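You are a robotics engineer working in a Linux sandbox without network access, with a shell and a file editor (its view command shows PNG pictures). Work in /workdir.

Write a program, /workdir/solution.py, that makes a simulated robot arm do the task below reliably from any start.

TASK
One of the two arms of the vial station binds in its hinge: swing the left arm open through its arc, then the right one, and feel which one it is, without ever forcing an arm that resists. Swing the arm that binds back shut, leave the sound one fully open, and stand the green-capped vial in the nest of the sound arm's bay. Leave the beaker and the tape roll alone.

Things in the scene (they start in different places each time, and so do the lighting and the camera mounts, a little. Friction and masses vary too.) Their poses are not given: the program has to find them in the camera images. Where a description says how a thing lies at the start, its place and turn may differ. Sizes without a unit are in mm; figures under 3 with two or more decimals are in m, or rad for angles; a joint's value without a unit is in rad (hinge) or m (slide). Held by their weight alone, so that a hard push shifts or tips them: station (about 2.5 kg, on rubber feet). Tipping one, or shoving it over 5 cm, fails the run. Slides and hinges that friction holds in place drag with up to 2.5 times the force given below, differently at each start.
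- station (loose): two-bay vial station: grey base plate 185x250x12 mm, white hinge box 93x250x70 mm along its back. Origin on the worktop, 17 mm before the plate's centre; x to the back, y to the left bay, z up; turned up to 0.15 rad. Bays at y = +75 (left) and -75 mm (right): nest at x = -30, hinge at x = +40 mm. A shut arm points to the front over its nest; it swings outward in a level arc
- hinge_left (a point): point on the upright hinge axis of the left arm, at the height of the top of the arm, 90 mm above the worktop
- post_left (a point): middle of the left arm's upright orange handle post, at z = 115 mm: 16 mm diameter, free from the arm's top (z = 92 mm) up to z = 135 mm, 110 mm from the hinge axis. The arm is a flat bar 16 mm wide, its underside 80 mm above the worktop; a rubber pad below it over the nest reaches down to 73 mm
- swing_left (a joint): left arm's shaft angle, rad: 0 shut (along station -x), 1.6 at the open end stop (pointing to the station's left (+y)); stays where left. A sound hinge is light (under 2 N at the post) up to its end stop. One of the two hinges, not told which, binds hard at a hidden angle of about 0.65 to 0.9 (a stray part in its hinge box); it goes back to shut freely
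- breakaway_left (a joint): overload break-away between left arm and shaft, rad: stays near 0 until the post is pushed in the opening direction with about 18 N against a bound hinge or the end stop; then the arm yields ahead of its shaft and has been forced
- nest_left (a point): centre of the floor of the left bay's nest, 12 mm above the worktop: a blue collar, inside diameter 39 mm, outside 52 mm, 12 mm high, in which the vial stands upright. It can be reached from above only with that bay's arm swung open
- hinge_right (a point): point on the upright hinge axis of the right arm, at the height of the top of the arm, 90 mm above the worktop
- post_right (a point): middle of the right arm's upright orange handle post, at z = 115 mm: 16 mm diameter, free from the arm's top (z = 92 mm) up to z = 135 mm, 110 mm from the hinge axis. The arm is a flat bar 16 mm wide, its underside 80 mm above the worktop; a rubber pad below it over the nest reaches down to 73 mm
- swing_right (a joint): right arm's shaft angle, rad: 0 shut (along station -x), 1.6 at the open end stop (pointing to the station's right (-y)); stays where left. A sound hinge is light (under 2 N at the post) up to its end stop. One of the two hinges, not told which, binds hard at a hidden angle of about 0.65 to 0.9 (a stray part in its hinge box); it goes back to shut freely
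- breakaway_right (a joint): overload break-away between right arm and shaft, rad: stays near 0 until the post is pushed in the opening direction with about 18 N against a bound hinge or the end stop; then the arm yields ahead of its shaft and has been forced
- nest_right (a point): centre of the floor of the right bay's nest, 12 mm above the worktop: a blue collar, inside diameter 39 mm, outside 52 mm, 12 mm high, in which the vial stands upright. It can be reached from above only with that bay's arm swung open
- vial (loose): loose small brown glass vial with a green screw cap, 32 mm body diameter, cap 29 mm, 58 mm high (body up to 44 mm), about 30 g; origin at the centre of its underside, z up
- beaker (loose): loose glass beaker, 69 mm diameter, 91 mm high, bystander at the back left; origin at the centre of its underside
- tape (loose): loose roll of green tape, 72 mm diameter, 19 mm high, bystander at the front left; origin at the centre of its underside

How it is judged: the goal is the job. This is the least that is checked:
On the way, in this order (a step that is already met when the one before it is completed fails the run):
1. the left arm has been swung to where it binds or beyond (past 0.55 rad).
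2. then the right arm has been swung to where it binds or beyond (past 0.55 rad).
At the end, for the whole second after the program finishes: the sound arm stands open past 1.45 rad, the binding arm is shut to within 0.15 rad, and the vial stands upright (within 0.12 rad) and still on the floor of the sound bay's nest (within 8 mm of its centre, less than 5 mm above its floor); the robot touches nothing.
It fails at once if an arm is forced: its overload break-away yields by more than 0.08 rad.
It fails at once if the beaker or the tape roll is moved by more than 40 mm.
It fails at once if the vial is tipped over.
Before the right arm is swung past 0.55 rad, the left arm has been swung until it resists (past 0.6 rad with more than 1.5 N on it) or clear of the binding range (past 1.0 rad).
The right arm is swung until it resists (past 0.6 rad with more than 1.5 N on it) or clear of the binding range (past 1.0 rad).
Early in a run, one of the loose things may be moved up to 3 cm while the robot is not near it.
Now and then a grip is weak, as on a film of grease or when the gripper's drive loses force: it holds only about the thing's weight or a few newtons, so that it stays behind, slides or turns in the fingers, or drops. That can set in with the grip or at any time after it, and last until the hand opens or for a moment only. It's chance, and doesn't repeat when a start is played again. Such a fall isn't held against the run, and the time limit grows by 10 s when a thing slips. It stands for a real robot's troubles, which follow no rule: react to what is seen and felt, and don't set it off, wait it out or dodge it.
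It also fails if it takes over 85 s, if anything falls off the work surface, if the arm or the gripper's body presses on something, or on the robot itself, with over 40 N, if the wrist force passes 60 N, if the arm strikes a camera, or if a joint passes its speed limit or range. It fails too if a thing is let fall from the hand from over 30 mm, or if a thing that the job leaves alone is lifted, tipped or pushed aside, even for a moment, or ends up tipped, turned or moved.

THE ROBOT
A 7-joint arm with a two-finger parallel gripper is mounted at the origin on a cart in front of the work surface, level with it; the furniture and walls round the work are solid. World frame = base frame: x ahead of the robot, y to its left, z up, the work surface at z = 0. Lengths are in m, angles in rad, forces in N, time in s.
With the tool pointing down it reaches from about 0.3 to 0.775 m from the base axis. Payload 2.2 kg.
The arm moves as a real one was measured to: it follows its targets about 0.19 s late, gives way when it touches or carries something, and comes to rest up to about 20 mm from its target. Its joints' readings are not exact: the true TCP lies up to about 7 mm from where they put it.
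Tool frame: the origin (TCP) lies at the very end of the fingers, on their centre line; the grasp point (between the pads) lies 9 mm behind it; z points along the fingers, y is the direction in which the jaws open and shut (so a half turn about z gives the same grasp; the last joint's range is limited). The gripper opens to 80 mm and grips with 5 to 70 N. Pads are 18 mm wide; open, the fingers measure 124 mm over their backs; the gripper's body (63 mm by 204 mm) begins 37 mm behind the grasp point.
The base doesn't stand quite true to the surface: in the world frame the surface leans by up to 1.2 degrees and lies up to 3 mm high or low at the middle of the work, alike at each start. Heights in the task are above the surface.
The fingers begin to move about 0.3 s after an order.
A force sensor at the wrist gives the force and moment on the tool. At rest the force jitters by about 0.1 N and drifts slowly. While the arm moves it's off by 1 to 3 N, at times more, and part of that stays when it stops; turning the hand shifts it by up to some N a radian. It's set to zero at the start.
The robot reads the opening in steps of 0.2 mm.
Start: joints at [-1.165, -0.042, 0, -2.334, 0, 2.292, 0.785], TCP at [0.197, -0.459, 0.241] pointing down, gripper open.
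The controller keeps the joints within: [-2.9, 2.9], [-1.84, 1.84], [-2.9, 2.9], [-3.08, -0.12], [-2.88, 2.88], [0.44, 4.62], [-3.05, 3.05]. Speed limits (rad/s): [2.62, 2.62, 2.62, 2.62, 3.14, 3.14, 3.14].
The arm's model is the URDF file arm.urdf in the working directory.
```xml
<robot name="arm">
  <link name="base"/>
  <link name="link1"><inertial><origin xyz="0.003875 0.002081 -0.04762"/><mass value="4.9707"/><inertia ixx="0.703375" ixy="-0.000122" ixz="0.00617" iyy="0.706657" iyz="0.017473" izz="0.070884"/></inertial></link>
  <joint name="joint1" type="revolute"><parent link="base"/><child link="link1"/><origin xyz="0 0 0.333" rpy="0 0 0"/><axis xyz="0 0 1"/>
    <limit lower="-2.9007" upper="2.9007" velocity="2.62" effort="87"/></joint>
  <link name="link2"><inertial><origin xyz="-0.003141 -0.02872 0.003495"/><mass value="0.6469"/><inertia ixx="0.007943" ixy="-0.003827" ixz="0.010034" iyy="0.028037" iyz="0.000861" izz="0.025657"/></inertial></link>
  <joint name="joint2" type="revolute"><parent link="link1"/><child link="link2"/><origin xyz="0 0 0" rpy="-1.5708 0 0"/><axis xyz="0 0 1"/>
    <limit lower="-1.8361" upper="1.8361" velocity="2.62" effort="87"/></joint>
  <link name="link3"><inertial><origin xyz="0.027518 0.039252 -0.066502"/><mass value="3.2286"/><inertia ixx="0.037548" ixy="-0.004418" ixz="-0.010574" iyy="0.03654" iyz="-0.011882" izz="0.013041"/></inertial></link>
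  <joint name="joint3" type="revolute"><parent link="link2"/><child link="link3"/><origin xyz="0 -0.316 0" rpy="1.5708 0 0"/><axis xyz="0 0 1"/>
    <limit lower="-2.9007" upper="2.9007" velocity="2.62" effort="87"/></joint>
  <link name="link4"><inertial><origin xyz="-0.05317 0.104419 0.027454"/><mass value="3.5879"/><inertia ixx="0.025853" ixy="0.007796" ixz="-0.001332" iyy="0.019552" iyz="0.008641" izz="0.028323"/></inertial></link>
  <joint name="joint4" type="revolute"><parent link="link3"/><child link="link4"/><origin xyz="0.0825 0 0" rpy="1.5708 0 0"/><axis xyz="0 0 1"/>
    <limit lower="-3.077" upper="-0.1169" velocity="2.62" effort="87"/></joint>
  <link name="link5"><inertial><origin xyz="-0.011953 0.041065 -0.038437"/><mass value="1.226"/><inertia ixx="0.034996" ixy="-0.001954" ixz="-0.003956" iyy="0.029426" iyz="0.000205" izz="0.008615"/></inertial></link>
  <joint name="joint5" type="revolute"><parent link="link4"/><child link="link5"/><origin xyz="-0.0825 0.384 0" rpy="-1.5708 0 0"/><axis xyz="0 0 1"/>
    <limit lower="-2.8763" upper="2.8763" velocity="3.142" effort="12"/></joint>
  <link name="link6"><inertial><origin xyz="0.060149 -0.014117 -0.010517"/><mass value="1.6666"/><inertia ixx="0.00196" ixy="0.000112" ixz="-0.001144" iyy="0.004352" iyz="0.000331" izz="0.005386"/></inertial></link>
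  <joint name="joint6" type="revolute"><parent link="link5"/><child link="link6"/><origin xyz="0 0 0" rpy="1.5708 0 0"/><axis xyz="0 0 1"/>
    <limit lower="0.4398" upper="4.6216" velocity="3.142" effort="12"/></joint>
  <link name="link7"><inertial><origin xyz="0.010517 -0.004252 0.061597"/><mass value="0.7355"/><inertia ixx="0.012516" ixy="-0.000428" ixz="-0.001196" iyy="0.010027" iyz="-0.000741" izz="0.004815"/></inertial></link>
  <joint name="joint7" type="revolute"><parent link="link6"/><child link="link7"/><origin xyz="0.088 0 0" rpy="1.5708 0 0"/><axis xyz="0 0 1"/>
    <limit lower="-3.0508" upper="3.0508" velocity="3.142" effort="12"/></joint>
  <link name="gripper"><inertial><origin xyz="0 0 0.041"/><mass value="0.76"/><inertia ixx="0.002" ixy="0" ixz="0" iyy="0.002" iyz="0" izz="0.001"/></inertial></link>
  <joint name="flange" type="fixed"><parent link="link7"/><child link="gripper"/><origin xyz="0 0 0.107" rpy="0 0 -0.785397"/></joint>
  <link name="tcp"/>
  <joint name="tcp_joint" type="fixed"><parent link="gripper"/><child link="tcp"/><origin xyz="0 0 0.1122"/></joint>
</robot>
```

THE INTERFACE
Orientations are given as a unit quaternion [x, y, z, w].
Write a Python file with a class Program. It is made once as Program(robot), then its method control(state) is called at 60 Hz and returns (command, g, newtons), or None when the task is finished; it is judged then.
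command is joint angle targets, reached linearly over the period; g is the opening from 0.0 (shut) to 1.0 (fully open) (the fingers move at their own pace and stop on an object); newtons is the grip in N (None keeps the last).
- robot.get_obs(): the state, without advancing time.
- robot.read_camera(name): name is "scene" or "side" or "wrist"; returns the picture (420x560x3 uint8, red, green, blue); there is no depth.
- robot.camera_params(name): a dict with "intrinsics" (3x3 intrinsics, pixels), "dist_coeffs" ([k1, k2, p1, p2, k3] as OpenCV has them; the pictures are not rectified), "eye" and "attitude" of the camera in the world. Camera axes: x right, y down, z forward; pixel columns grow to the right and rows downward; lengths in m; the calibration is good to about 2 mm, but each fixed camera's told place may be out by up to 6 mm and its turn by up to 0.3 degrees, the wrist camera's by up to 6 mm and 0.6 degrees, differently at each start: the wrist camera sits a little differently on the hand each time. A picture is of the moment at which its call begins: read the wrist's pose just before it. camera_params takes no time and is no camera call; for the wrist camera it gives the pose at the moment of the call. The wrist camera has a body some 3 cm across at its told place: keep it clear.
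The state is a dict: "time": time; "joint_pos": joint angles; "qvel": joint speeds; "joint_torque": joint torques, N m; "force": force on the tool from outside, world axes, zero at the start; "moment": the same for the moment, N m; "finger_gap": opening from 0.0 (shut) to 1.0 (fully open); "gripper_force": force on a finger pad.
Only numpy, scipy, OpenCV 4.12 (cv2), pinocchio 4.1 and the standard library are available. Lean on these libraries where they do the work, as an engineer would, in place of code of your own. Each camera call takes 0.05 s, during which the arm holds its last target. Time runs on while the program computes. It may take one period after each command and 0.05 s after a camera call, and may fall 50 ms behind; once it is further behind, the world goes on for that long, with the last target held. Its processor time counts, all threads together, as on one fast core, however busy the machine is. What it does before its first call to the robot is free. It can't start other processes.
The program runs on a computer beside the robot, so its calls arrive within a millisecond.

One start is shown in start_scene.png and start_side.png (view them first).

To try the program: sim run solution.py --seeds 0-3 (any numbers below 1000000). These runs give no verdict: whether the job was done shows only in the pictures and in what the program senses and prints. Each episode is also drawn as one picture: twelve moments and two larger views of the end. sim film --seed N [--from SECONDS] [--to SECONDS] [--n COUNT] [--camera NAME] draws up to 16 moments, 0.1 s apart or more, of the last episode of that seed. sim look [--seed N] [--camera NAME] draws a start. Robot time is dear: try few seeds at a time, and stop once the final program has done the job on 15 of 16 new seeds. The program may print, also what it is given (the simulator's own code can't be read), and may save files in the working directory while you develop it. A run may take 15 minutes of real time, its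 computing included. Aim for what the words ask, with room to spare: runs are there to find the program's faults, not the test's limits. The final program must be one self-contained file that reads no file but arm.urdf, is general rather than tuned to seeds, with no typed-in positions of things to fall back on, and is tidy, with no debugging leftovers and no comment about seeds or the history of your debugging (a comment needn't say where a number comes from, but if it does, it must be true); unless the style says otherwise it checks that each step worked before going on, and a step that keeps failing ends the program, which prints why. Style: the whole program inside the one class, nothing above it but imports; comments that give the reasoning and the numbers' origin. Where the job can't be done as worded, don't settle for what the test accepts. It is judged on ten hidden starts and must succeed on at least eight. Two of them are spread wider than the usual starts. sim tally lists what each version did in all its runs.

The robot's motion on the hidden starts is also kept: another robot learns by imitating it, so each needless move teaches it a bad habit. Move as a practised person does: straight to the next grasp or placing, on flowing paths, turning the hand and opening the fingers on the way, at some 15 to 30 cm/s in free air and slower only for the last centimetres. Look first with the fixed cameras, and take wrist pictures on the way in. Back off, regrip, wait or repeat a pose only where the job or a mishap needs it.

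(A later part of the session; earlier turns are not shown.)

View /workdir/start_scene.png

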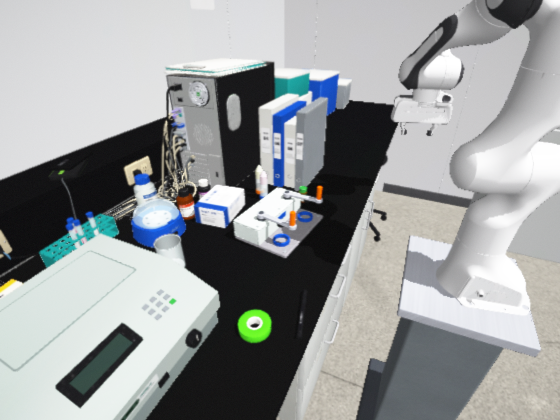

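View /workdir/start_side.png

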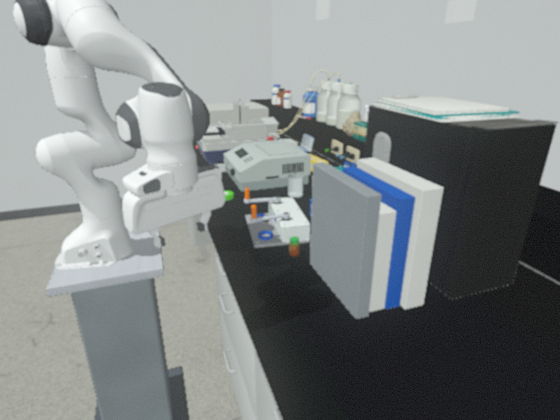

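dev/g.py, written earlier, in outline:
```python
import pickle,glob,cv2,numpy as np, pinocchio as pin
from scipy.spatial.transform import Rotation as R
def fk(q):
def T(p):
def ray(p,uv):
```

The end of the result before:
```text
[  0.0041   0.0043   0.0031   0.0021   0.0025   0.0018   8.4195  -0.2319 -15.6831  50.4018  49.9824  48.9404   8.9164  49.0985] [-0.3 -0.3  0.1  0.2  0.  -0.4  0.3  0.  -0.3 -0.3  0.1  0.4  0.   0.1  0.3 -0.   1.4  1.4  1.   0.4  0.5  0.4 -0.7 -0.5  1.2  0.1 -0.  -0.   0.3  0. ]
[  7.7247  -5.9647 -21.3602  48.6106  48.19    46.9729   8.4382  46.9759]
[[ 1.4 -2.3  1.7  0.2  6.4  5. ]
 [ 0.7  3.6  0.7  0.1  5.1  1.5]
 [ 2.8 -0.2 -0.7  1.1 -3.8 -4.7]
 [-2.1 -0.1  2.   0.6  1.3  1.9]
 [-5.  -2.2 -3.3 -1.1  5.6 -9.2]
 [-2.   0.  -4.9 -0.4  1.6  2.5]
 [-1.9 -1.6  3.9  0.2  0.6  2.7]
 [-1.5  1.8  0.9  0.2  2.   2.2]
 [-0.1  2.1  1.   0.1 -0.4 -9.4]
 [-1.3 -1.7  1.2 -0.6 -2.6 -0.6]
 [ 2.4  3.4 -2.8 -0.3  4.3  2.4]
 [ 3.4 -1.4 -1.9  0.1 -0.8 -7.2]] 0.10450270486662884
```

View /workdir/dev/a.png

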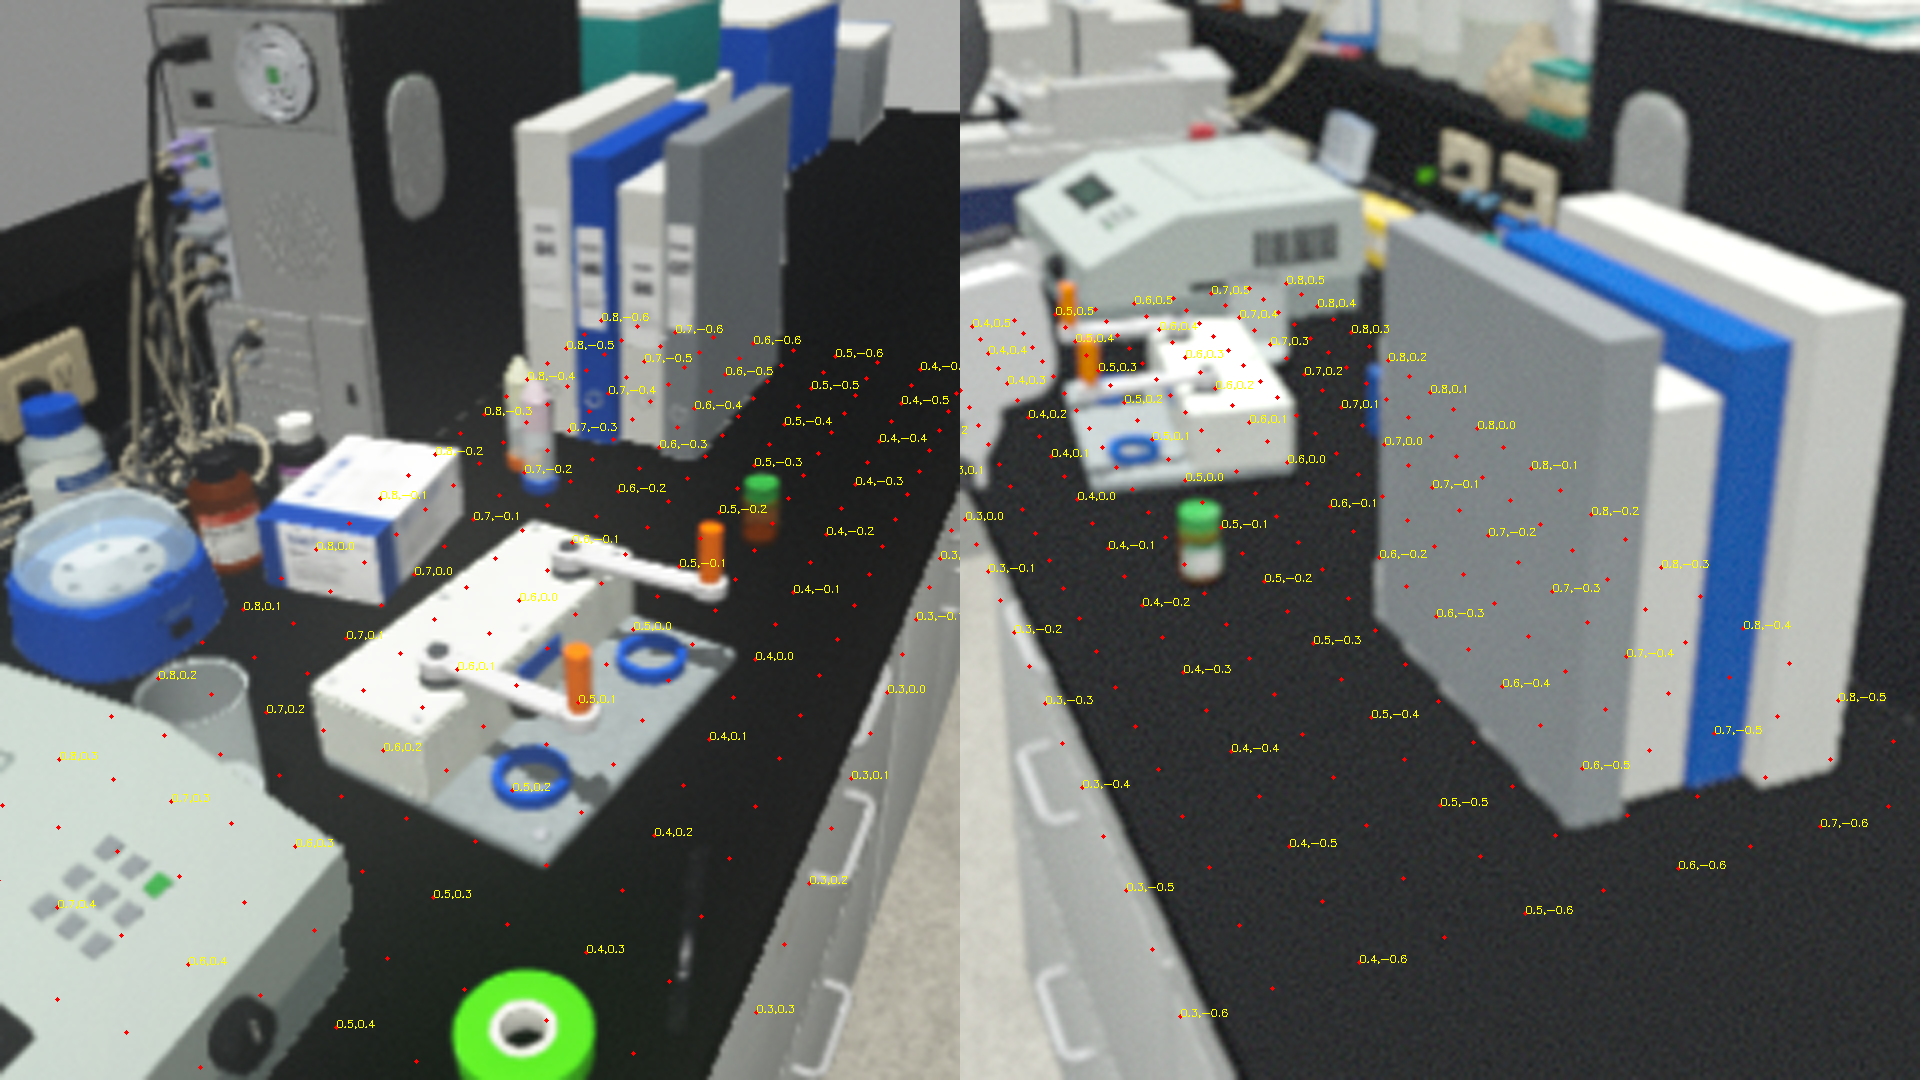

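```bash
cd /workdir; cat > dev/tune.py <<'E'
import sys; sys.path.insert(0,'dev')
from g import *
gid=m.getFrameId('gripper'); LW=pin.LOCAL_WORLD_ALIGNED
Kq=np.diag([40,30,50,25,35,25,10.]);Dq=np.diag([4,6,5,5,3,2,1.]);Kx=np.repeat([400,15.],3);Dx=np.repeat([37,2.],3)
FC=np.array([.77,1,.7,.87,.3,.73,.45])
def ik(x,q):
    Rd=R.from_euler('z',x[3]).as_matrix()@np.diag([1,-1,-1.])
    for _ in range(2):
        F=fk(q); e=np.r_[x[:3]-F[:3,3],pin.log3(Rd@F[:3,:3].T)]; J=pin.computeFrameJacobian(m,da,q,fid,LW); J[:,2]=0
        q=q+np.linalg.lstsq(J,e,rcond=None)[0]
    return q
def prof(t,T):
    r=min(T/2,.6); f=lambda s:0 if s<=0 else (s/2-r/2/np.pi*np.sin(np.pi*s/r) if s<r else s-r/2)
    return (f(t)-f(t-T+r))/(T-r)
def run(kp,kd,ki,ff,ke,fs=1,lag=.085):
    q=np.array([-1.165,-.036,0,-2.334,0,2.292,.785]); x0=np.r_[fk(q)[:3,3],-1.165]; v=np.zeros(7)
    st=[(0.1,3.2,[.25,.66,-.03,1.165]),(2.7,1.2,[0,0,-.1,0]),(3.0,.5,[.004,-.003,0,0]),(5,.9,[0,0,.06,0]),(5.4,1.3,[0.02,-.16,0,.4]),(6.2,1.1,[0,0,-.06,0]),(8.4,.5,[.002,.002,0,0])]
    X=lambda t:x0+sum(np.array(d)*prof(t-a,T) for a,T,d in st)
    qr=q.copy();vr=0*v;ar=0*v;I=0*v;H=[(-1,qr,vr)];C=[q.copy()]*33;t=0;tp=-1/60;hold=0;out=[];c=q.copy()
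    for n in range(600):
        t=n/60; c0=c
        if n%20==0 and (2<t<3.4 or 5.8<t<7): hold=3
        if hold: hold-=1
        else:
            dt=t-tp;tp=t;qn=ik(X(t),qr);vn=(qn-qr)/dt;ar+=.5*((vn-vr)/dt-ar);qr,vr=qn,vn;H.append((t,qr,vr));h=H[-14:]
            w=np.array([np.interp(t-lag,[a[0] for a in h],r) for r in np.array([np.r_[a[1],a[2]] for a in h]).T]);e=w[:7]-q;ev=w[7:]-v
            J=pin.computeFrameJacobian(m,da,q,gid,LW);K=Kq+J.T*Kx@J;Dm=Dq+J.T*Dx@J
            I+=ki*e*dt
            u=Dm@vr+pin.crba(m,da,q)@ar+ff*FC*np.tanh((vr+ke*e)/.015)+J[2]*1.5
            c=qr+np.linalg.solve(K,u)+kp*e+kd*ev+I
        for k in range(8):
            C.append(c0+(c-c0)*(k+1)/8);cd=C[-31];h=1/480
            J=pin.computeFrameJacobian(m,da,q,gid,LW);M=pin.crba(m,da,q)+np.eye(7)*.06
            u=(Kq+J.T*Kx@J)@(cd-q)-(Dq+J.T*Dx@J)@v-J[2]*2.3
            Dg=np.diag(fs*FC/np.maximum(abs(v),5e-4))
            v=np.linalg.solve(M+h*Dg,M@v+h*u);q=q+h*v
        out.append((fk(q)[:3,3]-X(t-lag)[:3])*1e3)
    o=np.array(out);n=np.linalg.norm(o,axis=1)
    return np.r_[n.max(),n[210:240].mean(),n[240:300].max(),n[415:440].mean(),n[440:500].max(),n[545:].max()]
for p in [(0,0,0,.8,0),(.7,.05,2,.8,0),(.7,.05,2,.8,5),(1,.08,3,.8,5),(1,.08,3,.8,10),(1.5,.12,4,.8,5),(1.5,.15,4,.7,5),(2,.2,5,.7,4),(1,.12,2,.8,5)]:
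    print(p,run(*p).round(1),run(*p,fs=.7).round(1),run(*p,fs=1.3).round(1))
E
python3 dev/tune.py
```

```text
(0, 0, 0, 0.8, 0) [7.1 2.5 1.1 2.4 1.2 2.4] [8.1 4.  2.4 3.7 2.3 1.4] [6.2 1.9 1.2 2.  1.6 2.6]
(0.7, 0.05, 2, 0.8, 0) [6.2 1.6 0.9 1.3 0.5 2. ] [6.5 2.1 1.4 1.9 0.9 1. ] [6.3 2.7 2.3 1.2 1.  2.6]
(0.7, 0.05, 2, 0.8, 5) [6.1 1.5 0.7 1.3 0.6 1.5] [6.3 1.7 0.9 1.8 0.6 0.4] [6.  2.3 1.6 0.9 0.9 3. ]
(1, 0.08, 3, 0.8, 5) [5.9 1.4 0.6 1.3 0.5 0.7] [6.  1.5 0.8 1.5 0.4 0.6] [5.7 2.1 1.4 1.  0.8 1.8]
(1, 0.08, 3, 0.8, 10) [5.9 1.4 0.6 1.3 0.5 0.4] [6.1 1.5 0.8 1.5 0.4 0.5] [5.7 2.  1.2 1.1 0.8 0.9]
(1.5, 0.12, 4, 0.8, 5) [1351.5   89.3  629.5  715.4 1351.5 1335.8] [1451.4  644.9 1416.9  713.7 1305.4 1451.4] [6.7 2.1 0.9 1.4 1.4 1.3]
(1.5, 0.15, 4, 0.7, 5) [1427.4  719.8 1300.4  627.6 1427.4 1321.2] [1437.6  762.1 1355.5  736.7 1281.6 1407.3] [1461.   757.7 1461.   735.  1305.3 1311.4]
(2, 0.2, 5, 0.7, 4) [1425.9  699.5 1293.8  687.9 1183.  1173.6] [1426.4  757.  1328.8  653.9 1323.7 1299.2] [1433.9  756.6 1381.7  672.  1391.7 1259.4]
(1, 0.12, 2, 0.8, 5) [5.9 1.6 0.7 1.3 0.4 0.4] [20.1  2.8  3.1  1.9  1.1  0.4] [5.5 1.8 1.  1.1 0.9 1.3]
```

```bash
cd /workdir; cat > solution.py <<'E'
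from collections import deque
from itertools import permutations, product
from types import SimpleNamespace

import cv2
import numpy as np
import pinocchio as pin
from scipy.ndimage import map_coordinates
from scipy.optimize import least_squares, minimize
from scipy.spatial.transform import Rotation


class Program:
    """Feel out both arms of the vial station, then stand the vial in the sound bay.

    The job is one generator that yields once per control period. It steers a smooth
    reference pose (grasp point x, y, z, hand yaw, hand lean), which servo() turns into
    joint targets. Lengths are in m, angles in rad, forces in N.
    """

    class Failed(Exception):
        """A step that cannot be completed; ends the program."""

    # Sizes from the task description. A side is +1 (left bay) or -1 (right bay).
    LEFT, RIGHT = 1, -1
    NAME = {1: "left", -1: "right"}
    BAY_Y, HINGE_X, NEST_X = 0.075, 0.040, -0.030
    ARM, OPEN = 0.110, 1.6
    POST_R, POST_FOOT, POST_MID, POST_TOP = 0.008, 0.092, 0.115, 0.135
    NEST_R, NEST_FLOOR, NEST_RIM = 0.026, 0.012, 0.024
    VIAL_R, CAP_R, CAP_FOOT, CAP_TOP = 0.016, 0.0145, 0.044, 0.058
    STROKE, PAD_BACK = 0.080, 0.009

    # The 18 mm pads span the top of the vial's body, just below the cap.
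    VIAL_HOLD = 0.035
    # Fixed furniture that the hand must keep clear of: the row of binders, as
    # (x, y, half x, half y, yaw, height), measured in the two fixed cameras.
    BINDERS = (0.655, -0.42, 0.10, 0.145, 0.0, 0.33)

    # OpenCV HSV ranges, wide in brightness because the arm casts hard shadows.
    COLOURS = {"orange": ((4, 130, 60), (26, 255, 255)),
               "blue": ((100, 110, 35), (124, 255, 255)),
               "green": ((56, 70, 45), (82, 255, 255))}
    # Straight edges of one open finger's black pad in the tool frame (mm), fitted to
    # wrist pictures: the tip, the two seams with the grey finger, and the heel.
    PAD_EDGES = (((8.4, 42, -0.2), (8.4, 50.4, -0.2)), ((8.4, 50.4, -0.2), (8.9, 50, -15.7)),
                 ((8.9, 48.9, -15.7), (-8.9, 49.1, -15.7)), ((-8.9, 49.1, -15.7), (-8.9, 42, -15.7)))

    # The arm acts as joint springs plus a spring at the flange, with dry friction.
    # These values fit the tracking errors of free-air moves.
    JOINT_K, JOINT_D = np.diag([40., 30, 50, 25, 35, 25, 10]), np.diag([4., 6, 5, 5, 3, 2, 1])
    FLANGE_K, FLANGE_D = np.repeat([400., 15], 3), np.repeat([37., 2], 3)
    FRICTION = np.array([0.77, 1.0, 0.7, 0.87, 0.3, 0.73, 0.45])
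    SAG = 2.0        # unsupported weight at the hand
    DELAY = 0.085    # lag that is left once the feed-forward has cancelled the damping

    SPEED = 0.27     # cruising speed in free air
    TRIES = 4

    def __init__(self, robot):
        self.robot = robot
        self.model = pin.buildModelFromUrdf("arm.urdf")
        self.data = self.model.createData()
        self.tcp, self.flange = self.model.getFrameId("tcp"), self.model.getFrameId("gripper")
        self.circle = np.array([(np.cos(a), np.sin(a), 0) for a in np.arange(32) * np.pi / 16])
        self.normals = np.array([(np.cos(a), np.sin(a)) for a in np.arange(64) * np.pi / 32]).T

        self.state = robot.get_obs()
        hand = self.hand()
        self.origin = np.r_[hand[:3, 3], np.arctan2(hand[1, 0], hand[0, 0]), 0]
        self.strokes = []
        self.q_ref = self.solve(self.origin, self.state["joint_pos"])
        self.v_ref, self.a_ref, self.trim, self.feedback = np.zeros((4, 7))
        self.history = deque([np.r_[self.now - 1 / 60, self.q_ref, self.v_ref]], maxlen=12)
        self.yielding = False
        self.opening, self.grip = self.STROKE, 15.0
        self.script = self.job()

    def control(self, state):
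        self.state = state
        try:
            next(self.script)
        except StopIteration:
            return None
        except self.Failed as reason:
            print(f"Stopped: {reason}")
            return None
        return self.servo(), self.opening / self.STROKE, self.grip

    # ------------------------------------------------------------------ the job

    def job(self):
        self.calibrate_wrist_camera()
        self.find_station()
        yield
        binds = {}
        for side in (self.LEFT, self.RIGHT):
            binds[side] = yield from self.try_arm(side)
        if binds[self.LEFT] == binds[self.RIGHT]:
            raise self.Failed("both arms felt alike, so the sound bay is not known")
        sound = self.RIGHT if binds[self.LEFT] else self.LEFT
        for _ in range(self.TRIES):
            if (yield from self.pick_vial()) and (yield from self.place_vial(sound)):
                print(f"Done: the vial stands in the {self.NAME[sound]} nest.")
                return
        raise self.Failed("the vial could not be stood in its nest")

    def try_arm(self, side):
        """Swing one arm open; shut it again if it binds. Returns whether it binds."""
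        name, binds = self.NAME[side], False
        for _ in range(self.TRIES):
            # 50 mm of opening leaves 17 mm on each side of the post.
            self.opening = 0.050
            yield from self.reach(lambda: self.post_pose(side, self.angle(side)),
                                  lambda: self.see_station(self.look("wrist"), need=side),
                                  f"the {name} post", height=self.POST_TOP + 0.055)
            unloaded = self.state["force"].copy()
            if (yield from self.close_on(2 * self.POST_R, 15.0)):
                if not binds:
                    stop = yield from self.swing(side, +1, unloaded)
                    # Binding sets in by 0.9 rad and the end stop is at 1.6: split between.
                    binds = stop is not None and stop < 1.25
                if binds:
                    yield from self.swing(side, -1, unloaded)
            yield from self.let_go(0.050, self.POST_TOP + 0.055)
            seen = self.see_station(self.look("wrist"), need=side)
            angle = self.angle(side)
            if seen and abs(angle - (0 if binds else self.OPEN)) < 0.09:
                print(f"The {name} arm {'binds' if binds else 'is sound'}; left at {angle:.2f} rad.")
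                return binds
            print(f"The {name} arm stands at {angle:.2f} rad; taking hold again.")
        raise self.Failed(f"the {name} arm could not be swung")

    def swing(self, side, way, unloaded):
        """Swing the held arm open (+1) or shut (-1) until it resists.

        Returns the angle at which it did, or None if the post was lost.
        """
        # Brisk where the arc is free; 4 cm/s where it may bind and 3 cm/s into a stop.
        # Against the arm's 500 N/m that builds force at only about 20 N/s.
        pace = (((0.35, 0.58, 0.98, 1.15, 1.32, 1.55), (1.0, 0.38, 0.38, 1.0, 1.0, 0.3)) if way > 0
                else ((0.06, 0.35), (0.3, 1.2)))
        wanted, rate, before = self.held_angle(side)[0], 0.0, self.now
        recent, drags, stop = deque(maxlen=8), deque(maxlen=40), None
        while -0.3 < wanted < self.OPEN + 0.3 and abs(self.gap - 2 * self.POST_R) < 0.006:
            yield
            dt, before = self.now - before, self.now
            rate = min(rate + 3.0 * dt, np.interp(wanted, *pace))
            step = way * rate * dt
            self.origin += self.post_pose(side, wanted + step) - self.post_pose(side, wanted)
            wanted += step

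            angle, tangent = self.held_angle(side)
            recent.append((way * angle, way * wanted, way * (unloaded - self.state["force"]) @ tangent))
            moved, ordered, _ = np.subtract(recent[-1], recent[0])
            push = np.mean([sample[2] for sample in recent][-4:])
            stalled = len(recent) == recent.maxlen and moved < 0.35 * ordered
            if not stalled:
                drags.append(push)
            # The sensor is a few N off in motion and a sound hinge drags with up to 5 N,
            # so resistance is a stall together with a rise above this swing's own drag.
            # 11 N ends the push in any case, well short of the 18 N break-away.
            limit = max(np.median(drags), 0) + 3.5 if len(drags) > 25 else 8.0
            if (stalled and push > limit) or push > 11.0:
                stop = angle
                break
        # Take the load off at once, by bringing the reference back to where the arm is.
        angle = self.held_angle(side)[0]
        self.shift(self.post_pose(side, angle) - self.post_pose(side, wanted), 0.25)
        self.set_angle(side, angle)
        yield from self.wait(0.2)
        return stop

    def pick_vial(self):
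        """Grip the standing vial. Returns whether it is in the hand."""
        self.find_vial()
        # 60 mm of opening leaves 14 mm on each side of the vial.
        self.opening = 0.060
        hold = np.array([0, 0, self.VIAL_HOLD])
        turn = self.roomiest(self.vial.x + hold, leans=(0.0, 0.25, 0.45))
        yield from self.reach(lambda: np.r_[self.vial.x + hold, turn],
                              lambda: self.see_vial(self.look("wrist")),
                              "the vial", height=self.goal[2], hover=0.11)
        self.in_hand = np.linalg.solve(self.hand(), np.r_[self.vial.x, 1])
        if (yield from self.close_on(2 * self.VIAL_R, 25.0)):
            self.look("wrist")
            return True
        yield from self.let_go(0.060, self.POST_TOP + 0.035)
        return False

    def place_vial(self, side):
        """Carry the vial to a nest and stand it there. Returns whether it stands there."""
        lean = self.goal[4]
        turn = self.roomiest(self.nest(side) + (0, 0, self.VIAL_HOLD), leans=(lean,))
        hang = self.orientation(*turn) @ self.in_hand[:3]
        # Aim with the vial's foot 8 mm above the collar.
        above = self.NEST_RIM - self.NEST_FLOOR + 0.008

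        def target():
            return np.r_[self.nest(side) - hang + (0, 0, above), turn]

        height = self.carrying_height(self.goal, target())
        self.yielding = False
        yield from self.rise(height, clear=height - self.goal[2] - 0.03)
        yield from self.reach(target, lambda: self.see_station(self.look("wrist")), "the nest", height)

        # Down at 3 cm/s until the floor takes the vial.
        unloaded = self.state["force"][2]
        self.yielding = True
        before = self.now
        while self.goal[2] > target()[2] - above - 0.02 and self.state["force"][2] - unloaded < 2.5:
            yield
            self.origin[2] -= 0.03 * (self.now - before)
            before = self.now
        foot = (self.hand() @ self.in_hand)[:3] - self.nest(side)
        print("foot", foot)
        self.shift((0, 0, self.hand()[2, 3] - self.goal[2], 0, 0), 0.25)
        self.vial = self.estimate(self.nest(side), [0.005] * 3)
        yield from self.let_go(0.056, self.goal[2] + 0.07)
        yield from self.wait(self.remaining)
        seen = self.see_vial(self.look("wrist"))
        off = self.vial.x - self.nest(side)
        print("off", off)
        return seen and np.hypot(*off[:2]) < 0.007 and abs(off[2]) < 0.006

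    # ------------------------------------------------------------ hand movements

    def reach(self, target, see, what, height, hover=None):
        """Travel at a height to above target(), then come down, re-aiming on the way.

        see() takes a picture, updates target() and says whether the thing was in it.
        """
        def over():
            pose = target()
            pose[2] = height if hover is None else pose[2] + hover
            return pose

        self.yielding = False
        way = over() - self.goal
        drop = way[2] * np.eye(5)[2]
        # The hand turns on the way, at no more than 1.3 rad/s.
        self.shift(way - drop, 0.6 + max(np.linalg.norm(way[:2]) / self.SPEED, abs(way[3]) / 1.3))
        aimed = over() - drop
        descending, sightings, next_look, patience = False, 0, 0.0, self.now + self.remaining + 1.5
        while not descending or self.remaining > 0:
            near = np.linalg.norm(self.hand()[:2, 3] - aimed[:2]) < 0.20
            if near and self.now >= next_look and (not descending or self.remaining > 0.45):
                sightings += see()
                next_look = self.now + 0.22
                fresh = target() if descending else np.r_[target()[:2], aimed[2], target()[3:]]
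                self.shift(fresh - aimed, 0.4 + 12 * np.linalg.norm((fresh - aimed)[:3]))
                aimed = fresh
            # The descent blends into the end of the travel, once the thing has been seen.
            lead = np.linalg.norm((self.reference() - self.goal)[:2])
            if not descending and sightings and lead < 0.03:
                descending, fresh = True, target()
                self.shift(fresh - aimed, 0.8 + 4.5 * abs(fresh[2] - aimed[2]))
                aimed = fresh
            if not descending and self.now > patience:
                raise self.Failed(f"the wrist camera does not see {what}")
            yield
        settle = self.now + 0.6
        while np.linalg.norm(self.hand()[:3, 3] - self.goal[:3]) > 0.0015 and self.now < settle:
            yield

    def close_on(self, width, newtons):
        """Shut the fingers. Returns whether they stopped on something of this width."""
        self.opening, self.grip, self.yielding = 0.0, newtons, True
        deadline, gaps = self.now + 1.8, deque(maxlen=4)
        while self.now < deadline:
            yield
            gaps.append(self.gap)
            if self.state["gripper_force"] > 0.5 * newtons and np.ptp(gaps) < 0.0003:
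                break
        return abs(self.gap - width) < 0.004

    def let_go(self, opening, height):
        """Open the fingers and start upward; returns once the fingertips are free."""
        start, self.opening, deadline = self.gap, opening, self.now + 1.2
        while self.gap < min(start + 0.010, opening - 0.002) and self.now < deadline:
            yield
        self.yielding = False
        yield from self.rise(height, clear=0.025)

    def rise(self, height, clear):
        """Start upward to a height; returns after the first `clear` of the way."""
        start = self.goal[2]
        self.shift((0, 0, height - start, 0, 0), 0.55 + abs(height - start) / self.SPEED)
        while self.reference()[2] < min(start + clear, height - 0.001):
            yield

    def wait(self, seconds):
        until = self.now + seconds
        while self.now < until:
            yield

    # ---------------------------------------------------------- station geometry

    def station_frame(self, x=None):
        x = self.station.x if x is None else x
        return pin.exp3(x[3:6]), x[:3]

    def angle(self, side):
        return self.station.x[6 if side == self.LEFT else 7]

    def set_angle(self, side, angle):
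        """Take an arm's angle from the hand, loosely, for the camera to confirm."""
        i = 6 if side == self.LEFT else 7
        self.station.x[i] = angle
        self.station.cov[i, :] = self.station.cov[:, i] = 0
        self.station.cov[i, i] = 0.1 ** 2

    def post_at(self, side, angle, z=0.0):
        """A point on a post's axis, in the station's frame."""
        return np.array([self.HINGE_X - self.ARM * np.cos(angle),
                         side * (self.BAY_Y + self.ARM * np.sin(angle)), z])

    def nest(self, side):
        turn, place = self.station_frame()
        return place + turn @ (self.NEST_X, side * self.BAY_Y, self.NEST_FLOOR)

    def post_pose(self, side, angle):
        """Hand pose on a post: the jaws close along the arc, so a pad pushes, not friction."""
        turn, place = self.station_frame()
        yaw = self.station.x[5] - side * angle
        # On the right the hand turns 0.35 rad ahead of the arm, which draws its leading
        # end 3 cm in from the binders. On the left the last joint's range ends the turn.
        yaw = max(yaw, -1.35) if side == self.LEFT else min(yaw + 0.35, np.pi / 2)
        return np.r_[place + turn @ self.post_at(side, angle, self.POST_MID), yaw, 0]

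    def held_angle(self, side):
        """The angle of the arm whose post is in the hand, and its opening direction."""
        turn, place = self.station_frame()
        x, y, _ = (self.hand()[:3, 3] - place) @ turn
        angle = np.arctan2(side * y - self.BAY_Y, self.HINGE_X - x)
        return angle, turn @ (np.sin(angle), side * np.cos(angle), 0)

    # ----------------------------------------------------------------- clearance

    def obstacles(self):
        """Upright boxes (x, y, half x, half y, yaw, height) that the hand must avoid."""
        turn, place = self.station_frame()
        boxes = [(0.0635, 0, 0.0465, 0.125, 0, 0.070)]
        for side in (self.LEFT, self.RIGHT):
            post, hinge = self.post_at(side, self.angle(side))[:2], (self.HINGE_X, side * self.BAY_Y)
            boxes += [(*post, 0.009, 0.009, 0, self.POST_TOP),
                      (*(post + hinge) / 2, 0.070, 0.013, -side * self.angle(side), 0.097)]
        boxes = np.array(boxes)
        boxes[:, :2] = place[:2] + boxes[:, :2] @ turn[:2, :2].T
        boxes[:, 4:] += self.station.x[5], place[2]
        return np.vstack([boxes, self.BINDERS])

    def clearance(self, poses, carrying=False):
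        """Least distance from the hand to the obstacles, for each pose."""
        # Spheres (x, y, z, radius) about the grasp point: the underside of the gripper's
        # body, the wrist, the camera, the fingers and, if carried, the vial.
        balls = [(x, y, -0.047, 0.010) for x in (-0.022, 0, 0.022) for y in np.linspace(-0.093, 0.093, 13)]
        balls += [(0, y, -0.080, 0.030) for y in (-0.075, 0.075)]
        balls += [(0, 0, z, 0.050) for z in (-0.13, -0.18, -0.23)]
        balls += [(*self.mount[:3, 3], 0.020)]
        finger = (self.VIAL_R if carrying else self.opening / 2) + 0.011
        balls += [(0, y, z, 0.012) for y in (-finger, finger) for z in (0, -0.02)]
        balls = np.array(balls)
        points = np.array([balls[:, :3] @ self.orientation(*pose[3:]).T + pose[:3] for pose in poses])
        radii = balls[:, 3]
        if carrying:
            foot = np.array(poses)[:, None, :3] - (0, 0, self.VIAL_HOLD - 0.012)
            points, radii = np.concatenate([points, foot], 1), np.r_[radii, self.VIAL_R]
        least = np.full(len(poses), np.inf)
        for x, y, half_x, half_y, yaw, top in self.obstacles():
            local = (points - (x, y, 0)) @ pin.rpy.rotate("z", yaw)
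            beyond = np.dstack([abs(local[..., :2]) - (half_x, half_y), local[..., 2] - top])
            distance = np.linalg.norm(np.maximum(beyond, 0), axis=2) + np.minimum(beyond.max(2), 0)
            least = np.minimum(least, (distance - radii).min(1))
        return least

    def roomiest(self, point, leans):
        """Yaw and lean for the hand at a point: 30 mm of room first, then least turning."""
        turns = np.array(list(product(np.arange(-1.5, 1.51, 0.15), leans)))
        room = self.clearance([np.r_[point, turn] for turn in turns])
        # The nests are approached at a yaw near the station's, so that is on the way.
        effort = abs(turns[:, 0] - self.goal[3]) + 1.5 * abs(turns[:, 0] - self.station.x[5]) + 5 * turns[:, 1]
        best = np.argmin(effort + 400 * np.maximum(0.030 - room, 0))
        print("turn", point, turns[best], room[best])
        if room[best] < 0.002:
            raise self.Failed("there is no room for the hand round the vial")
        return turns[best]

    def carrying_height(self, start, end):
        """Lowest height at which the straight way is clear: a dropped vial falls least."""
        path = np.linspace(start, end, 20)
        for height in np.arange(0.10, 0.21, 0.01):
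            path[:, 2] = height
            room = self.clearance(path, carrying=True)
            if room.min() > min(0.022, room[0] - 0.002, room[-1] - 0.002):
                break
        print("carry", height)
        return height

    # -------------------------------------------------------------------- vision

    def look(self, name):
        """Take a picture; returns it with the camera's pose at that moment."""
        self.state = self.robot.get_obs()
        told = self.robot.camera_params(name)
        pose = self.hand() @ self.mount if name == "wrist" else self.told_pose(told)
        image = self.robot.read_camera(name)
        self.state = self.robot.get_obs()
        return SimpleNamespace(pose=pose, matrix=told["intrinsics"], lens=told["dist_coeffs"],
                               image=image, hsv=cv2.cvtColor(image, cv2.COLOR_RGB2HSV), blobs={})

    @staticmethod
    def told_pose(told):
        return pin.XYZQUATToSE3(np.r_[told["eye"], told["attitude"]]).homogeneous

    @staticmethod
    def project(view, points):
        # Written out for speed inside the fits. These lenses have only a k1 term.
        local = (points - view.pose[:3, 3]) @ view.pose[:3, :3]
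        flat = local[..., :2] / np.maximum(local[..., 2:], 1e-3)
        flat = flat * (1 + view.lens[0] * np.minimum((flat ** 2).sum(-1, keepdims=True), 3))
        return flat * np.diag(view.matrix)[:2] + view.matrix[:2, 2]

    @staticmethod
    def at_height(view, pixel, z):
        """The point at height z that a pixel shows."""
        flat = cv2.undistortPoints(np.reshape(pixel, (1, 1, 2)).astype(float), view.matrix, view.lens)
        ray, eye = view.pose[:3, :3] @ np.r_[flat.ravel(), 1], view.pose[:3, 3]
        return eye + ray * (z - eye[2]) / ray[2]

    def blobs(self, view, colour):
        """The patches of a colour: outline, area in pixels and centre of each."""
        if colour not in view.blobs:
            mask = cv2.inRange(view.hsv, *self.COLOURS[colour])
            outlines, _ = cv2.findContours(mask, cv2.RETR_EXTERNAL, cv2.CHAIN_APPROX_NONE)
            view.blobs[colour] = [
                SimpleNamespace(outline=c[:, 0].astype(np.float32), centre=c[:, 0].mean(0),
                                area=cv2.contourArea(c) + len(c) / 2)
                for c in outlines if cv2.contourArea(c) >= 6]
        return view.blobs[colour]

    def cylinder(self, foot, radius, low, high):
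        """The two rim circles of an upright cylinder."""
        return np.vstack([foot + radius * self.circle + (0, 0, z) for z in (low, high)])

    def station_parts(self, x):
        """Left post, right post, left collar, right collar, as (colour, rim points)."""
        turn, place = self.station_frame(x)
        sides = (self.LEFT, self.RIGHT)
        parts = [("orange", self.cylinder(self.post_at(side, angle), self.POST_R, self.POST_FOOT, self.POST_TOP))
                 for side, angle in zip(sides, x[6:])]
        parts += [("blue", self.cylinder((self.NEST_X, side * self.BAY_Y, 0), self.NEST_R,
                                         self.NEST_FLOOR, self.NEST_RIM)) for side in sides]
        return [(colour, place + points @ turn.T) for colour, points in parts]

    def vial_parts(self, x):
        return [("green", self.cylinder(x, self.CAP_R, self.CAP_FOOT, self.CAP_TOP))]

    def outside(self, view, points, pixels):
        """How far each pixel lies outside the outline of a convex part (negative inside)."""
        return (pixels @ self.normals - (self.project(view, points) @ self.normals).max(0)).max(1)

    def scale(self, view, points):
        """Pixels per metre at a part."""
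        return view.matrix[0, 0] / max((points.mean(0) - view.pose[:3, 3]) @ view.pose[:3, 2], 0.02)

    def corners(self, view, colour, points, margin):
        """Convex-hull corners of the patches where a part is expected, or None.

        Even when something hides a piece of the part, these lie on its true outline.
        """
        scale = self.scale(view, points)
        pixels = self.project(view, points)
        low, high = pixels.min(0) - margin * scale, pixels.max(0) + margin * scale
        found = [blob.outline for blob in self.blobs(view, colour)
                 if np.all((low < blob.centre) & (blob.centre < high))
                 and np.mean(self.outside(view, points, blob.outline[::3]) < margin * scale) > 0.7]
        if not found:
            return None
        hull = cv2.convexHull(np.vstack(found))[:, 0]
        if cv2.contourArea(hull) < 0.25 * cv2.contourArea(cv2.convexHull(pixels.astype(np.float32))):
            return None
        hull = hull[np.all((hull > 0) & (hull < np.array(view.image.shape[1::-1]) - 1), axis=1)]
        return hull if len(hull) >= 5 else None

    @staticmethod
    def estimate(x, spread):
        return SimpleNamespace(x=np.array(x, float), cov=np.diag(np.square(spread)), eye=None)

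    def refine(self, thing, parts, views, margin):
        """Fit a thing's outline to pictures, weighed against what is known of it so far.

        Returns the indices of the parts that were seen and agree with the fit.
        """
        seen = [(view, i, hull) for view in views for i, part in enumerate(parts(thing.x))
                if (hull := self.corners(view, *part, margin)) is not None]
        if not seen:
            return set()
        root = np.linalg.cholesky(thing.cov)

        def misses(step):
            model = parts(thing.x + root @ step)
            # The centre of an outline pixel lies a little inside the true edge.
            return [self.outside(view, model[i][1], hull) + 0.3 for view, i, hull in seen]

        def residuals(step):
            # Soft L1 on the pixels only, so that stray corners pull little.
            miss = np.concatenate(misses(step))
            return np.r_[miss / (1 + miss ** 2) ** 0.25, step]

        fit = least_squares(residuals, np.zeros(len(thing.x)), ftol=1e-2, max_nfev=12, method="lm")
        good = {i for (_, i, _), miss in zip(seen, misses(fit.x)) if np.median(abs(miss)) < 1.5}
        if good:
            thing.x, thing.cov = thing.x + root @ fit.x, root @ np.linalg.inv(fit.jac.T @ fit.jac) @ root.T
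        return good

    def follow(self, thing, parts, view, markers):
        """Update a thing from one wrist picture. `markers` are its solid-coloured parts."""
        # The joint readings err differently from place to place, so older pictures
        # count for less the farther the camera has gone since.
        eye = view.pose[:3, 3]
        gone = 0 if thing.eye is None else np.linalg.norm(eye - thing.eye)
        thing.eye = eye
        thing.cov[:3, :3] += np.eye(3) * (0.0003 + 0.01 * gone) ** 2
        # The thing may have been moved by 3 cm: if its markers show elsewhere, start there.
        shifts = [self.displacement(view, *parts(thing.x)[i], 0.05) for i in markers]
        shifts = [shift for shift in shifts if shift is not None]
        if shifts and min(np.linalg.norm(shifts, axis=1)) > 0.006:
            thing.x[:2] += np.mean(shifts, axis=0)
            thing.cov[:2, :2] += np.eye(2) * 0.01 ** 2
        return self.refine(thing, parts, [view], 0.008)

    def displacement(self, view, colour, points, within):
        """Level offset from a part in full view to the nearest patch of its size, or None."""
        hull = cv2.convexHull(self.project(view, points).astype(np.float32))[:, 0]
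        if np.any((hull < 0) | (hull > view.image.shape[1::-1])):
            return None
        z, area = points[:, 2].mean(), cv2.contourArea(hull)
        expected = self.at_height(view, (hull.min(0) + hull.max(0)) / 2, z)
        shifts = [(self.at_height(view, (blob.outline.min(0) + blob.outline.max(0)) / 2, z) - expected)[:2]
                  for blob in self.blobs(view, colour) if 0.65 < blob.area / area < 1.5]
        return min((s for s in shifts if np.linalg.norm(s) < within), key=np.linalg.norm, default=None)

    def see_station(self, view, need=None):
        """Returns whether the picture showed the post of side `need`, or any collar."""
        self.station.cov[3:, 3:] += np.eye(5) * 0.002 ** 2
        good = self.follow(self.station, self.station_parts, view, markers=(0, 1))
        return bool(good & {self.LEFT: {0}, self.RIGHT: {1}, None: {2, 3}}[need])

    def see_vial(self, view):
        return bool(self.follow(self.vial, self.vial_parts, view, markers=(0,)))

    def find_station(self):
        """Find the station in the fixed cameras: two posts 150 mm apart over two collars."""
        views = [self.look("scene"), self.look("side")]
        best, votes = None, 3
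        for view in views:
            posts = [self.at_height(view, blob.centre, self.POST_MID) for blob in self.blobs(view, "orange")]
            for left, right in permutations([p for p in posts if 0.25 < np.hypot(*p[:2]) < 0.85], 2):
                dx, dy, _ = left - right
                yaw = np.arctan2(-dx, dy)
                if abs(np.hypot(dx, dy) - 2 * self.BAY_Y) > 0.035 or abs(yaw) > 0.6:
                    continue
                place = (left + right)[:2] / 2 + (self.ARM - self.HINGE_X) * np.array([np.cos(yaw), np.sin(yaw)])
                x = np.r_[place, 0, 0, 0, yaw, 0, 0]
                count = sum(self.corners(v, *part, 0.015) is not None for v in views for part in self.station_parts(x))
                if count > votes:
                    best, votes = x, count
        if best is None:
            raise self.Failed("the fixed cameras do not show the station")
        self.station = self.estimate(best, [0.02, 0.02, 0.003, 0.005, 0.005, 0.1, 0.01, 0.01])
        self.refine(self.station, self.station_parts, views, 0.015)
        # What the cameras' and the joints' stated errors and the bench's lean leave open.
        self.station = self.estimate(self.station.x, [0.01, 0.01, 0.006, 0.015, 0.015, 0.05, 0.03, 0.03])
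        print("station", self.station.x.round(4), votes)

    def find_vial(self):
        """Find the standing vial in the fixed cameras, by a green patch of its cap's size."""
        views = [self.look("scene"), self.look("side")]
        floor, middle = self.station.x[2], (self.CAP_FOOT + self.CAP_TOP) / 2
        best, most = None, 0.5
        for view in views:
            for blob in self.blobs(view, "green"):
                x = self.at_height(view, blob.centre, floor + middle) - (0, 0, middle)
                if not 0.25 < np.hypot(*x[:2]) < 0.8:
                    continue
                shifts = [self.displacement(v, *self.vial_parts(x)[0], 0.035) for v in views]
                shifts = [shift for shift in shifts if shift is not None]
                if len(shifts) > most:
                    best, most = x + np.r_[np.mean(shifts, axis=0), 0], len(shifts)
        if best is None:
            raise self.Failed("the fixed cameras do not show the vial")
        self.vial = self.estimate(best, [0.012, 0.012, 0.005])
        print("vial", best, most)

    def calibrate_wrist_camera(self):
        """Find where the wrist camera really sits, from the open fingers' black pads.

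        Its told place is up to 6 mm out, but the vial has only 3.5 mm of play in a nest.
        """
        self.mount = np.linalg.solve(self.hand(), self.told_pose(self.robot.camera_params("wrist")))
        view = self.look("wrist")
        view.pose = self.mount
        points, normals = [], []
        for mirror in (1, -1):
            edges = np.array(self.PAD_EDGES) * (1, mirror, 1) / 1000 + (0, 0, self.PAD_BACK)
            ends = self.project(view, edges)
            for (a, b), (u, v) in zip(edges, ends):
                normal = np.array([v[1] - u[1], u[0] - v[0]]) / np.linalg.norm(v - u)
                points += [a + t * (b - a) for t in np.linspace(0.15, 0.85, 6)]
                normals += [normal * np.sign(normal @ (u - ends.mean((0, 1))))] * 6
        points, normals = np.array(points), np.array(normals)
        grey = cv2.cvtColor(view.image, cv2.COLOR_RGB2GRAY)
        grey = cv2.GaussianBlur(np.log(grey + np.float32(10)), (0, 0), 1.2)

        def contrast(shift):
            pixels = self.project(view, points - shift[..., None, :] / 1000)
            outer, inner = (map_coordinates(grey, np.moveaxis(pixels + s * normals, -1, 0)[::-1], order=1)
                            for s in (1.5, -1.5))
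            return (outer - inner).mean(-1)

        grid = np.array(list(product(np.arange(-9, 9.1, 1.5), np.arange(-8, 8.1), np.arange(-9, 9.1, 1.5))))
        coarse = grid[np.argmax(contrast(grid))]
        shift = minimize(lambda s: -contrast(s), coarse, method="Nelder-Mead",
                         options={"initial_simplex": coarse + np.eye(4, 3), "xatol": 0.05}).x
        print("mount", shift, contrast(shift))
        if contrast(shift) < 0.2:
            raise self.Failed("the wrist camera does not show the finger pads")
        self.mount[:3, 3] += shift / 1000

    # ------------------------------------------------------- reference and servo

    @property
    def now(self):
        return self.state["time"]

    @property
    def gap(self):
        return self.state["finger_gap"] * self.STROKE

    @property
    def goal(self):
        """Where the reference will be when all strokes have run out."""
        return self.origin + sum(way for _, _, way in self.strokes)

    @property
    def remaining(self):
        return max((start + seconds - self.now for start, seconds, _ in self.strokes), default=0.0)

    def shift(self, way, seconds):
        """Add a stroke to the reference. Strokes overlap, so paths flow round corners."""
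        self.strokes.append((self.now, seconds, np.array(way, float)))

    def reference(self):
        """Each stroke cruises between two cosine speed ramps of at most 0.6 s."""
        def run(t, ramp):
            t = max(t, 0)
            return t - ramp / 2 if t > ramp else (t - ramp / np.pi * np.sin(np.pi * t / ramp)) / 2

        pose = self.origin.copy()
        for start, seconds, way in self.strokes:
            ramp, t = min(seconds / 2, 0.6), self.now - start
            pose += way * (run(t, ramp) - run(t - seconds + ramp, ramp)) / (seconds - ramp)
        return pose

    @staticmethod
    def orientation(yaw, lean):
        """Fingers down; a positive lean tips the hand's body away from the camera's side."""
        return pin.rpy.rpyToMatrix(np.pi, -lean, yaw)

    def hand(self, q=None):
        """Pose of the grasp point, by the joint readings unless q is given."""
        pin.framesForwardKinematics(self.model, self.data, self.state["joint_pos"] if q is None else q)
        pose = self.data.oMf[self.tcp].homogeneous
        pose[:3, 3] -= self.PAD_BACK * pose[:3, 2]
        return pose

    def jacobian(self, q, frame):
        return pin.computeFrameJacobian(self.model, self.data, q, frame, pin.LOCAL_WORLD_ALIGNED)

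    def solve(self, pose, q):
        """Joint angles for a pose, from nearby ones. Joint 3 stays put: the elbow stays up."""
        turn = self.orientation(*pose[3:])
        for _ in range(3):
            hand = self.hand(q)
            jacobian = self.jacobian(q, self.tcp)
            jacobian[:, 2] = 0
            error = np.r_[pose[:3] - hand[:3, 3], pin.log3(turn @ hand[:3, :3].T)]
            q = q + np.linalg.lstsq(jacobian, error, rcond=1e-3)[0]
        return np.clip(q, self.model.lowerPositionLimit + 0.06, self.model.upperPositionLimit - 0.06)

    def servo(self):
        """Joint targets that make the soft, late arm follow the reference."""
        self.origin += sum(way for start, seconds, way in self.strokes if start + seconds <= self.now)
        self.strokes = [(start, seconds, way) for start, seconds, way in self.strokes if start + seconds > self.now]
        dt = max(self.now - self.history[-1][0], 1 / 60)
        q_ref = self.solve(self.reference(), self.q_ref)
        v_ref = (q_ref - self.q_ref) / dt
        self.a_ref += 0.4 * (np.clip((v_ref - self.v_ref) / dt, -4, 4) - self.a_ref)
        self.q_ref, self.v_ref = q_ref, v_ref
        self.history.append(np.r_[self.now, q_ref, v_ref])

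        times, *columns = np.array(self.history).T
        due = np.array([np.interp(self.now - self.DELAY, times, column) for column in columns])
        q = self.state["joint_pos"]
        error = due[:7] - q
        if self.yielding:
            # In contact the errors are the thing's doing: leave the arm as soft as it is.
            error, self.feedback = 0 * error, 0.9 * self.feedback
        else:
            # Gains at about a third of what the delay makes unstable.
            self.trim = np.clip(self.trim + 3.0 * error * dt, -0.04, 0.04)
            self.feedback += 0.5 * (0.7 * error + 0.04 * (due[7:] - self.state["qvel"]) - self.feedback)

        jacobian = self.jacobian(q, self.flange)
        stiffness = self.JOINT_K + jacobian.T * self.FLANGE_K @ jacobian
        damping = self.JOINT_D + jacobian.T * self.FLANGE_D @ jacobian
        # Only 80 % of the friction is cancelled: more would make the joints hunt.
        torque = (damping @ v_ref + pin.crba(self.model, self.data, q) @ self.a_ref + self.SAG * jacobian[2]
                  + 0.8 * self.FRICTION * np.tanh((v_ref + 8 * error) / 0.015))
        command = q_ref + np.linalg.solve(stiffness, torque) + self.feedback + self.trim
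        return np.clip(command, self.model.lowerPositionLimit + 0.02, self.model.upperPositionLimit - 0.02)
E
cat > dev/tail.py <<'E'

import pickle, time, copy
Base = Program
class Program(Base):
    def __init__(s, robot):
        s.L=[]; s.P=[]; s.tag=int(time.time()*1000)
        np.set_printoptions(precision=4,suppress=True,linewidth=170)
        super().__init__(robot)
    def look(s,name):
        v=super().look(name); s.P.append(dict(name=name,t=s.now-.05,pose=v.pose.copy(),matrix=v.matrix,lens=v.lens,image=v.image,gap=s.gap,mount=s.mount.copy())); return v
    def refine(s,thing,parts,views,margin):
        b=thing.x.copy(); t=time.process_time(); g=super().refine(thing,parts,views,margin)
        s.P[-1].setdefault('fits',[]).append(dict(before=b,x=thing.x.copy(),sd=np.sqrt(np.diag(thing.cov)),good=g,parts=parts(thing.x),cpu=time.process_time()-t,kind=parts.__name__)); return g
    def swing(s,side,way,u):
        r=yield from super().swing(side,way,u); print('  t=%.1f swing'%s.now,side,way,r); return r
    def control(s,st):
        try: r=super().control(st)
        except Exception:
            import traceback; print(traceback.format_exc()); r=None
        s.L.append(dict(s.state,ref=s.reference(),hand=s.hand(),cmd=r,y=s.yielding))
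        if r is None: pickle.dump((s.L,s.P),open('/workdir/dev/run_%d.pkl'%s.tag,'wb')); print('tag',s.tag)
        return r
E
cat > dev/go.sh <<'E'
cd /workdir; cat solution.py dev/tail.py > dev/logged.py; sim run dev/logged.py --seeds $1
E
cat > dev/off.py <<'E'
import sys; sys.path.insert(0,'dev'); sys.path.insert(0,'.')
from g import *
import solution,time
class Rb:
    def __init__(s,d): s.d=d
    def get_obs(s): return s.d['obs']
    def camera_params(s,n): return s.d[n][0]
    def read_camera(s,n): return s.d[n][1]
for d in D:
    p=solution.Program(Rb(d)); t=time.time(); p.calibrate_wrist_camera(); t1=time.time(); p.find_station(); t2=time.time(); p.find_vial(); print(t1-t,t2-t1,time.time()-t2)
E
OMP_NUM_THREADS=1 python3 dev/off.py
```

```text
mount [ 4.9281 -1.6204  4.3569] 0.7020162
station [ 0.5056  0.1181 -0.0021 -0.0003  0.0025 -0.1411  0.0028  0.0088] 7
vial [ 0.4574 -0.1671 -0.0021] 2
0.14781761169433594 0.06698465347290039 0.006543874740600586
mount [4.1496 4.5478 3.4539] 0.65734
station [ 0.5382  0.0889 -0.0037 -0.0015  0.0009  0.1376  0.0066  0.0051] 8
vial [ 0.4049 -0.1357 -0.0037] 2
0.0918416976928711 0.08431053161621094 0.007013559341430664
mount [ 6.4484 -0.1112  1.907 ] 0.76535034
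station [ 0.5435  0.0174 -0.003  -0.0016  0.0014 -0.1194  0.0045  0.0061] 7
vial [ 0.3809 -0.3215 -0.003 ] 2
0.09115004539489746 0.06578278541564941 0.005812406539916992
mount [1.207  0.2478 4.7049] 0.8139712
station [ 0.5422  0.1268 -0.0029 -0.0043  0.0006  0.0165  0.0117  0.0079] 8
vial [ 0.5231 -0.2474 -0.0029] 2
0.11940193176269531 0.07296609878540039 0.006120920181274414
mount [-1.972  -0.8361 -0.9027] 0.71063185
station [ 0.5058  0.0011  0.0034 -0.0033  0.0008 -0.0793  0.0072  0.0034] 7
vial [ 0.3804 -0.1953  0.0034] 2
0.09546828269958496 0.08807015419006348 0.00724482536315918
mount [ 1.4236  0.4268 -2.6046] 0.6775554
station [ 0.4995  0.1546  0.0003 -0.0035  0.0009 -0.1302  0.0096  0.0066] 7
vial [ 0.4489 -0.2604  0.0003] 2
0.10377669334411621 0.07210350036621094 0.005866527557373047
mount [ 1.3693 -1.422   6.6031] 0.739554
station [ 0.5234  0.0473  0.0021 -0.0044  0.001  -0.0392  0.0092  0.0034] 7
vial [ 0.4173 -0.2158  0.0021] 2
0.09351301193237305 0.10171008110046387 0.022899389266967773
mount [1.928  2.2622 3.5438] 0.8314676
station [ 0.5627  0.1386 -0.0004 -0.0027  0.0028 -0.0767  0.0089  0.0067] 7
vial [ 0.4851 -0.2231 -0.0004] 2
0.13409423828125 0.0609283447265625 0.005651712417602539
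mount [3.3322 2.9026 3.5931] 0.6531361
station [ 0.5369  0.146  -0.0018 -0.0029 -0.0006  0.0827  0.0056  0.0033] 8
vial [ 0.4689 -0.2241 -0.0018] 2
0.09465217590332031 0.0689387321472168 0.008283615112304688
mount [ 1.9488 -1.8604  3.7091] 0.65004534
station [ 0.517   0.0654  0.0006 -0.0013  0.0011  0.0847  0.0032  0.0008] 8
vial [ 0.5081 -0.193   0.0006] 2
0.09461331367492676 0.05927586555480957 0.0062713623046875
mount [ 5.9167  4.3019 -0.4167] 0.74630195
station [ 0.495   0.1151  0.001  -0.0018  0.0016 -0.1051  0.0064  0.0071] 7
vial [ 0.4412 -0.1559  0.001 ] 2
0.09847259521484375 0.0658111572265625 0.0058667659759521484
mount [ 6.9817 -0.868   0.5561] 0.6552484
station [ 0.4841 -0.0318  0.0023 -0.0031  0.0034 -0.1428  0.0104  0.0075] 7
vial [ 0.3903 -0.3651  0.0023] 2
0.09276986122131348 0.06719160079956055 0.008385419845581055
```

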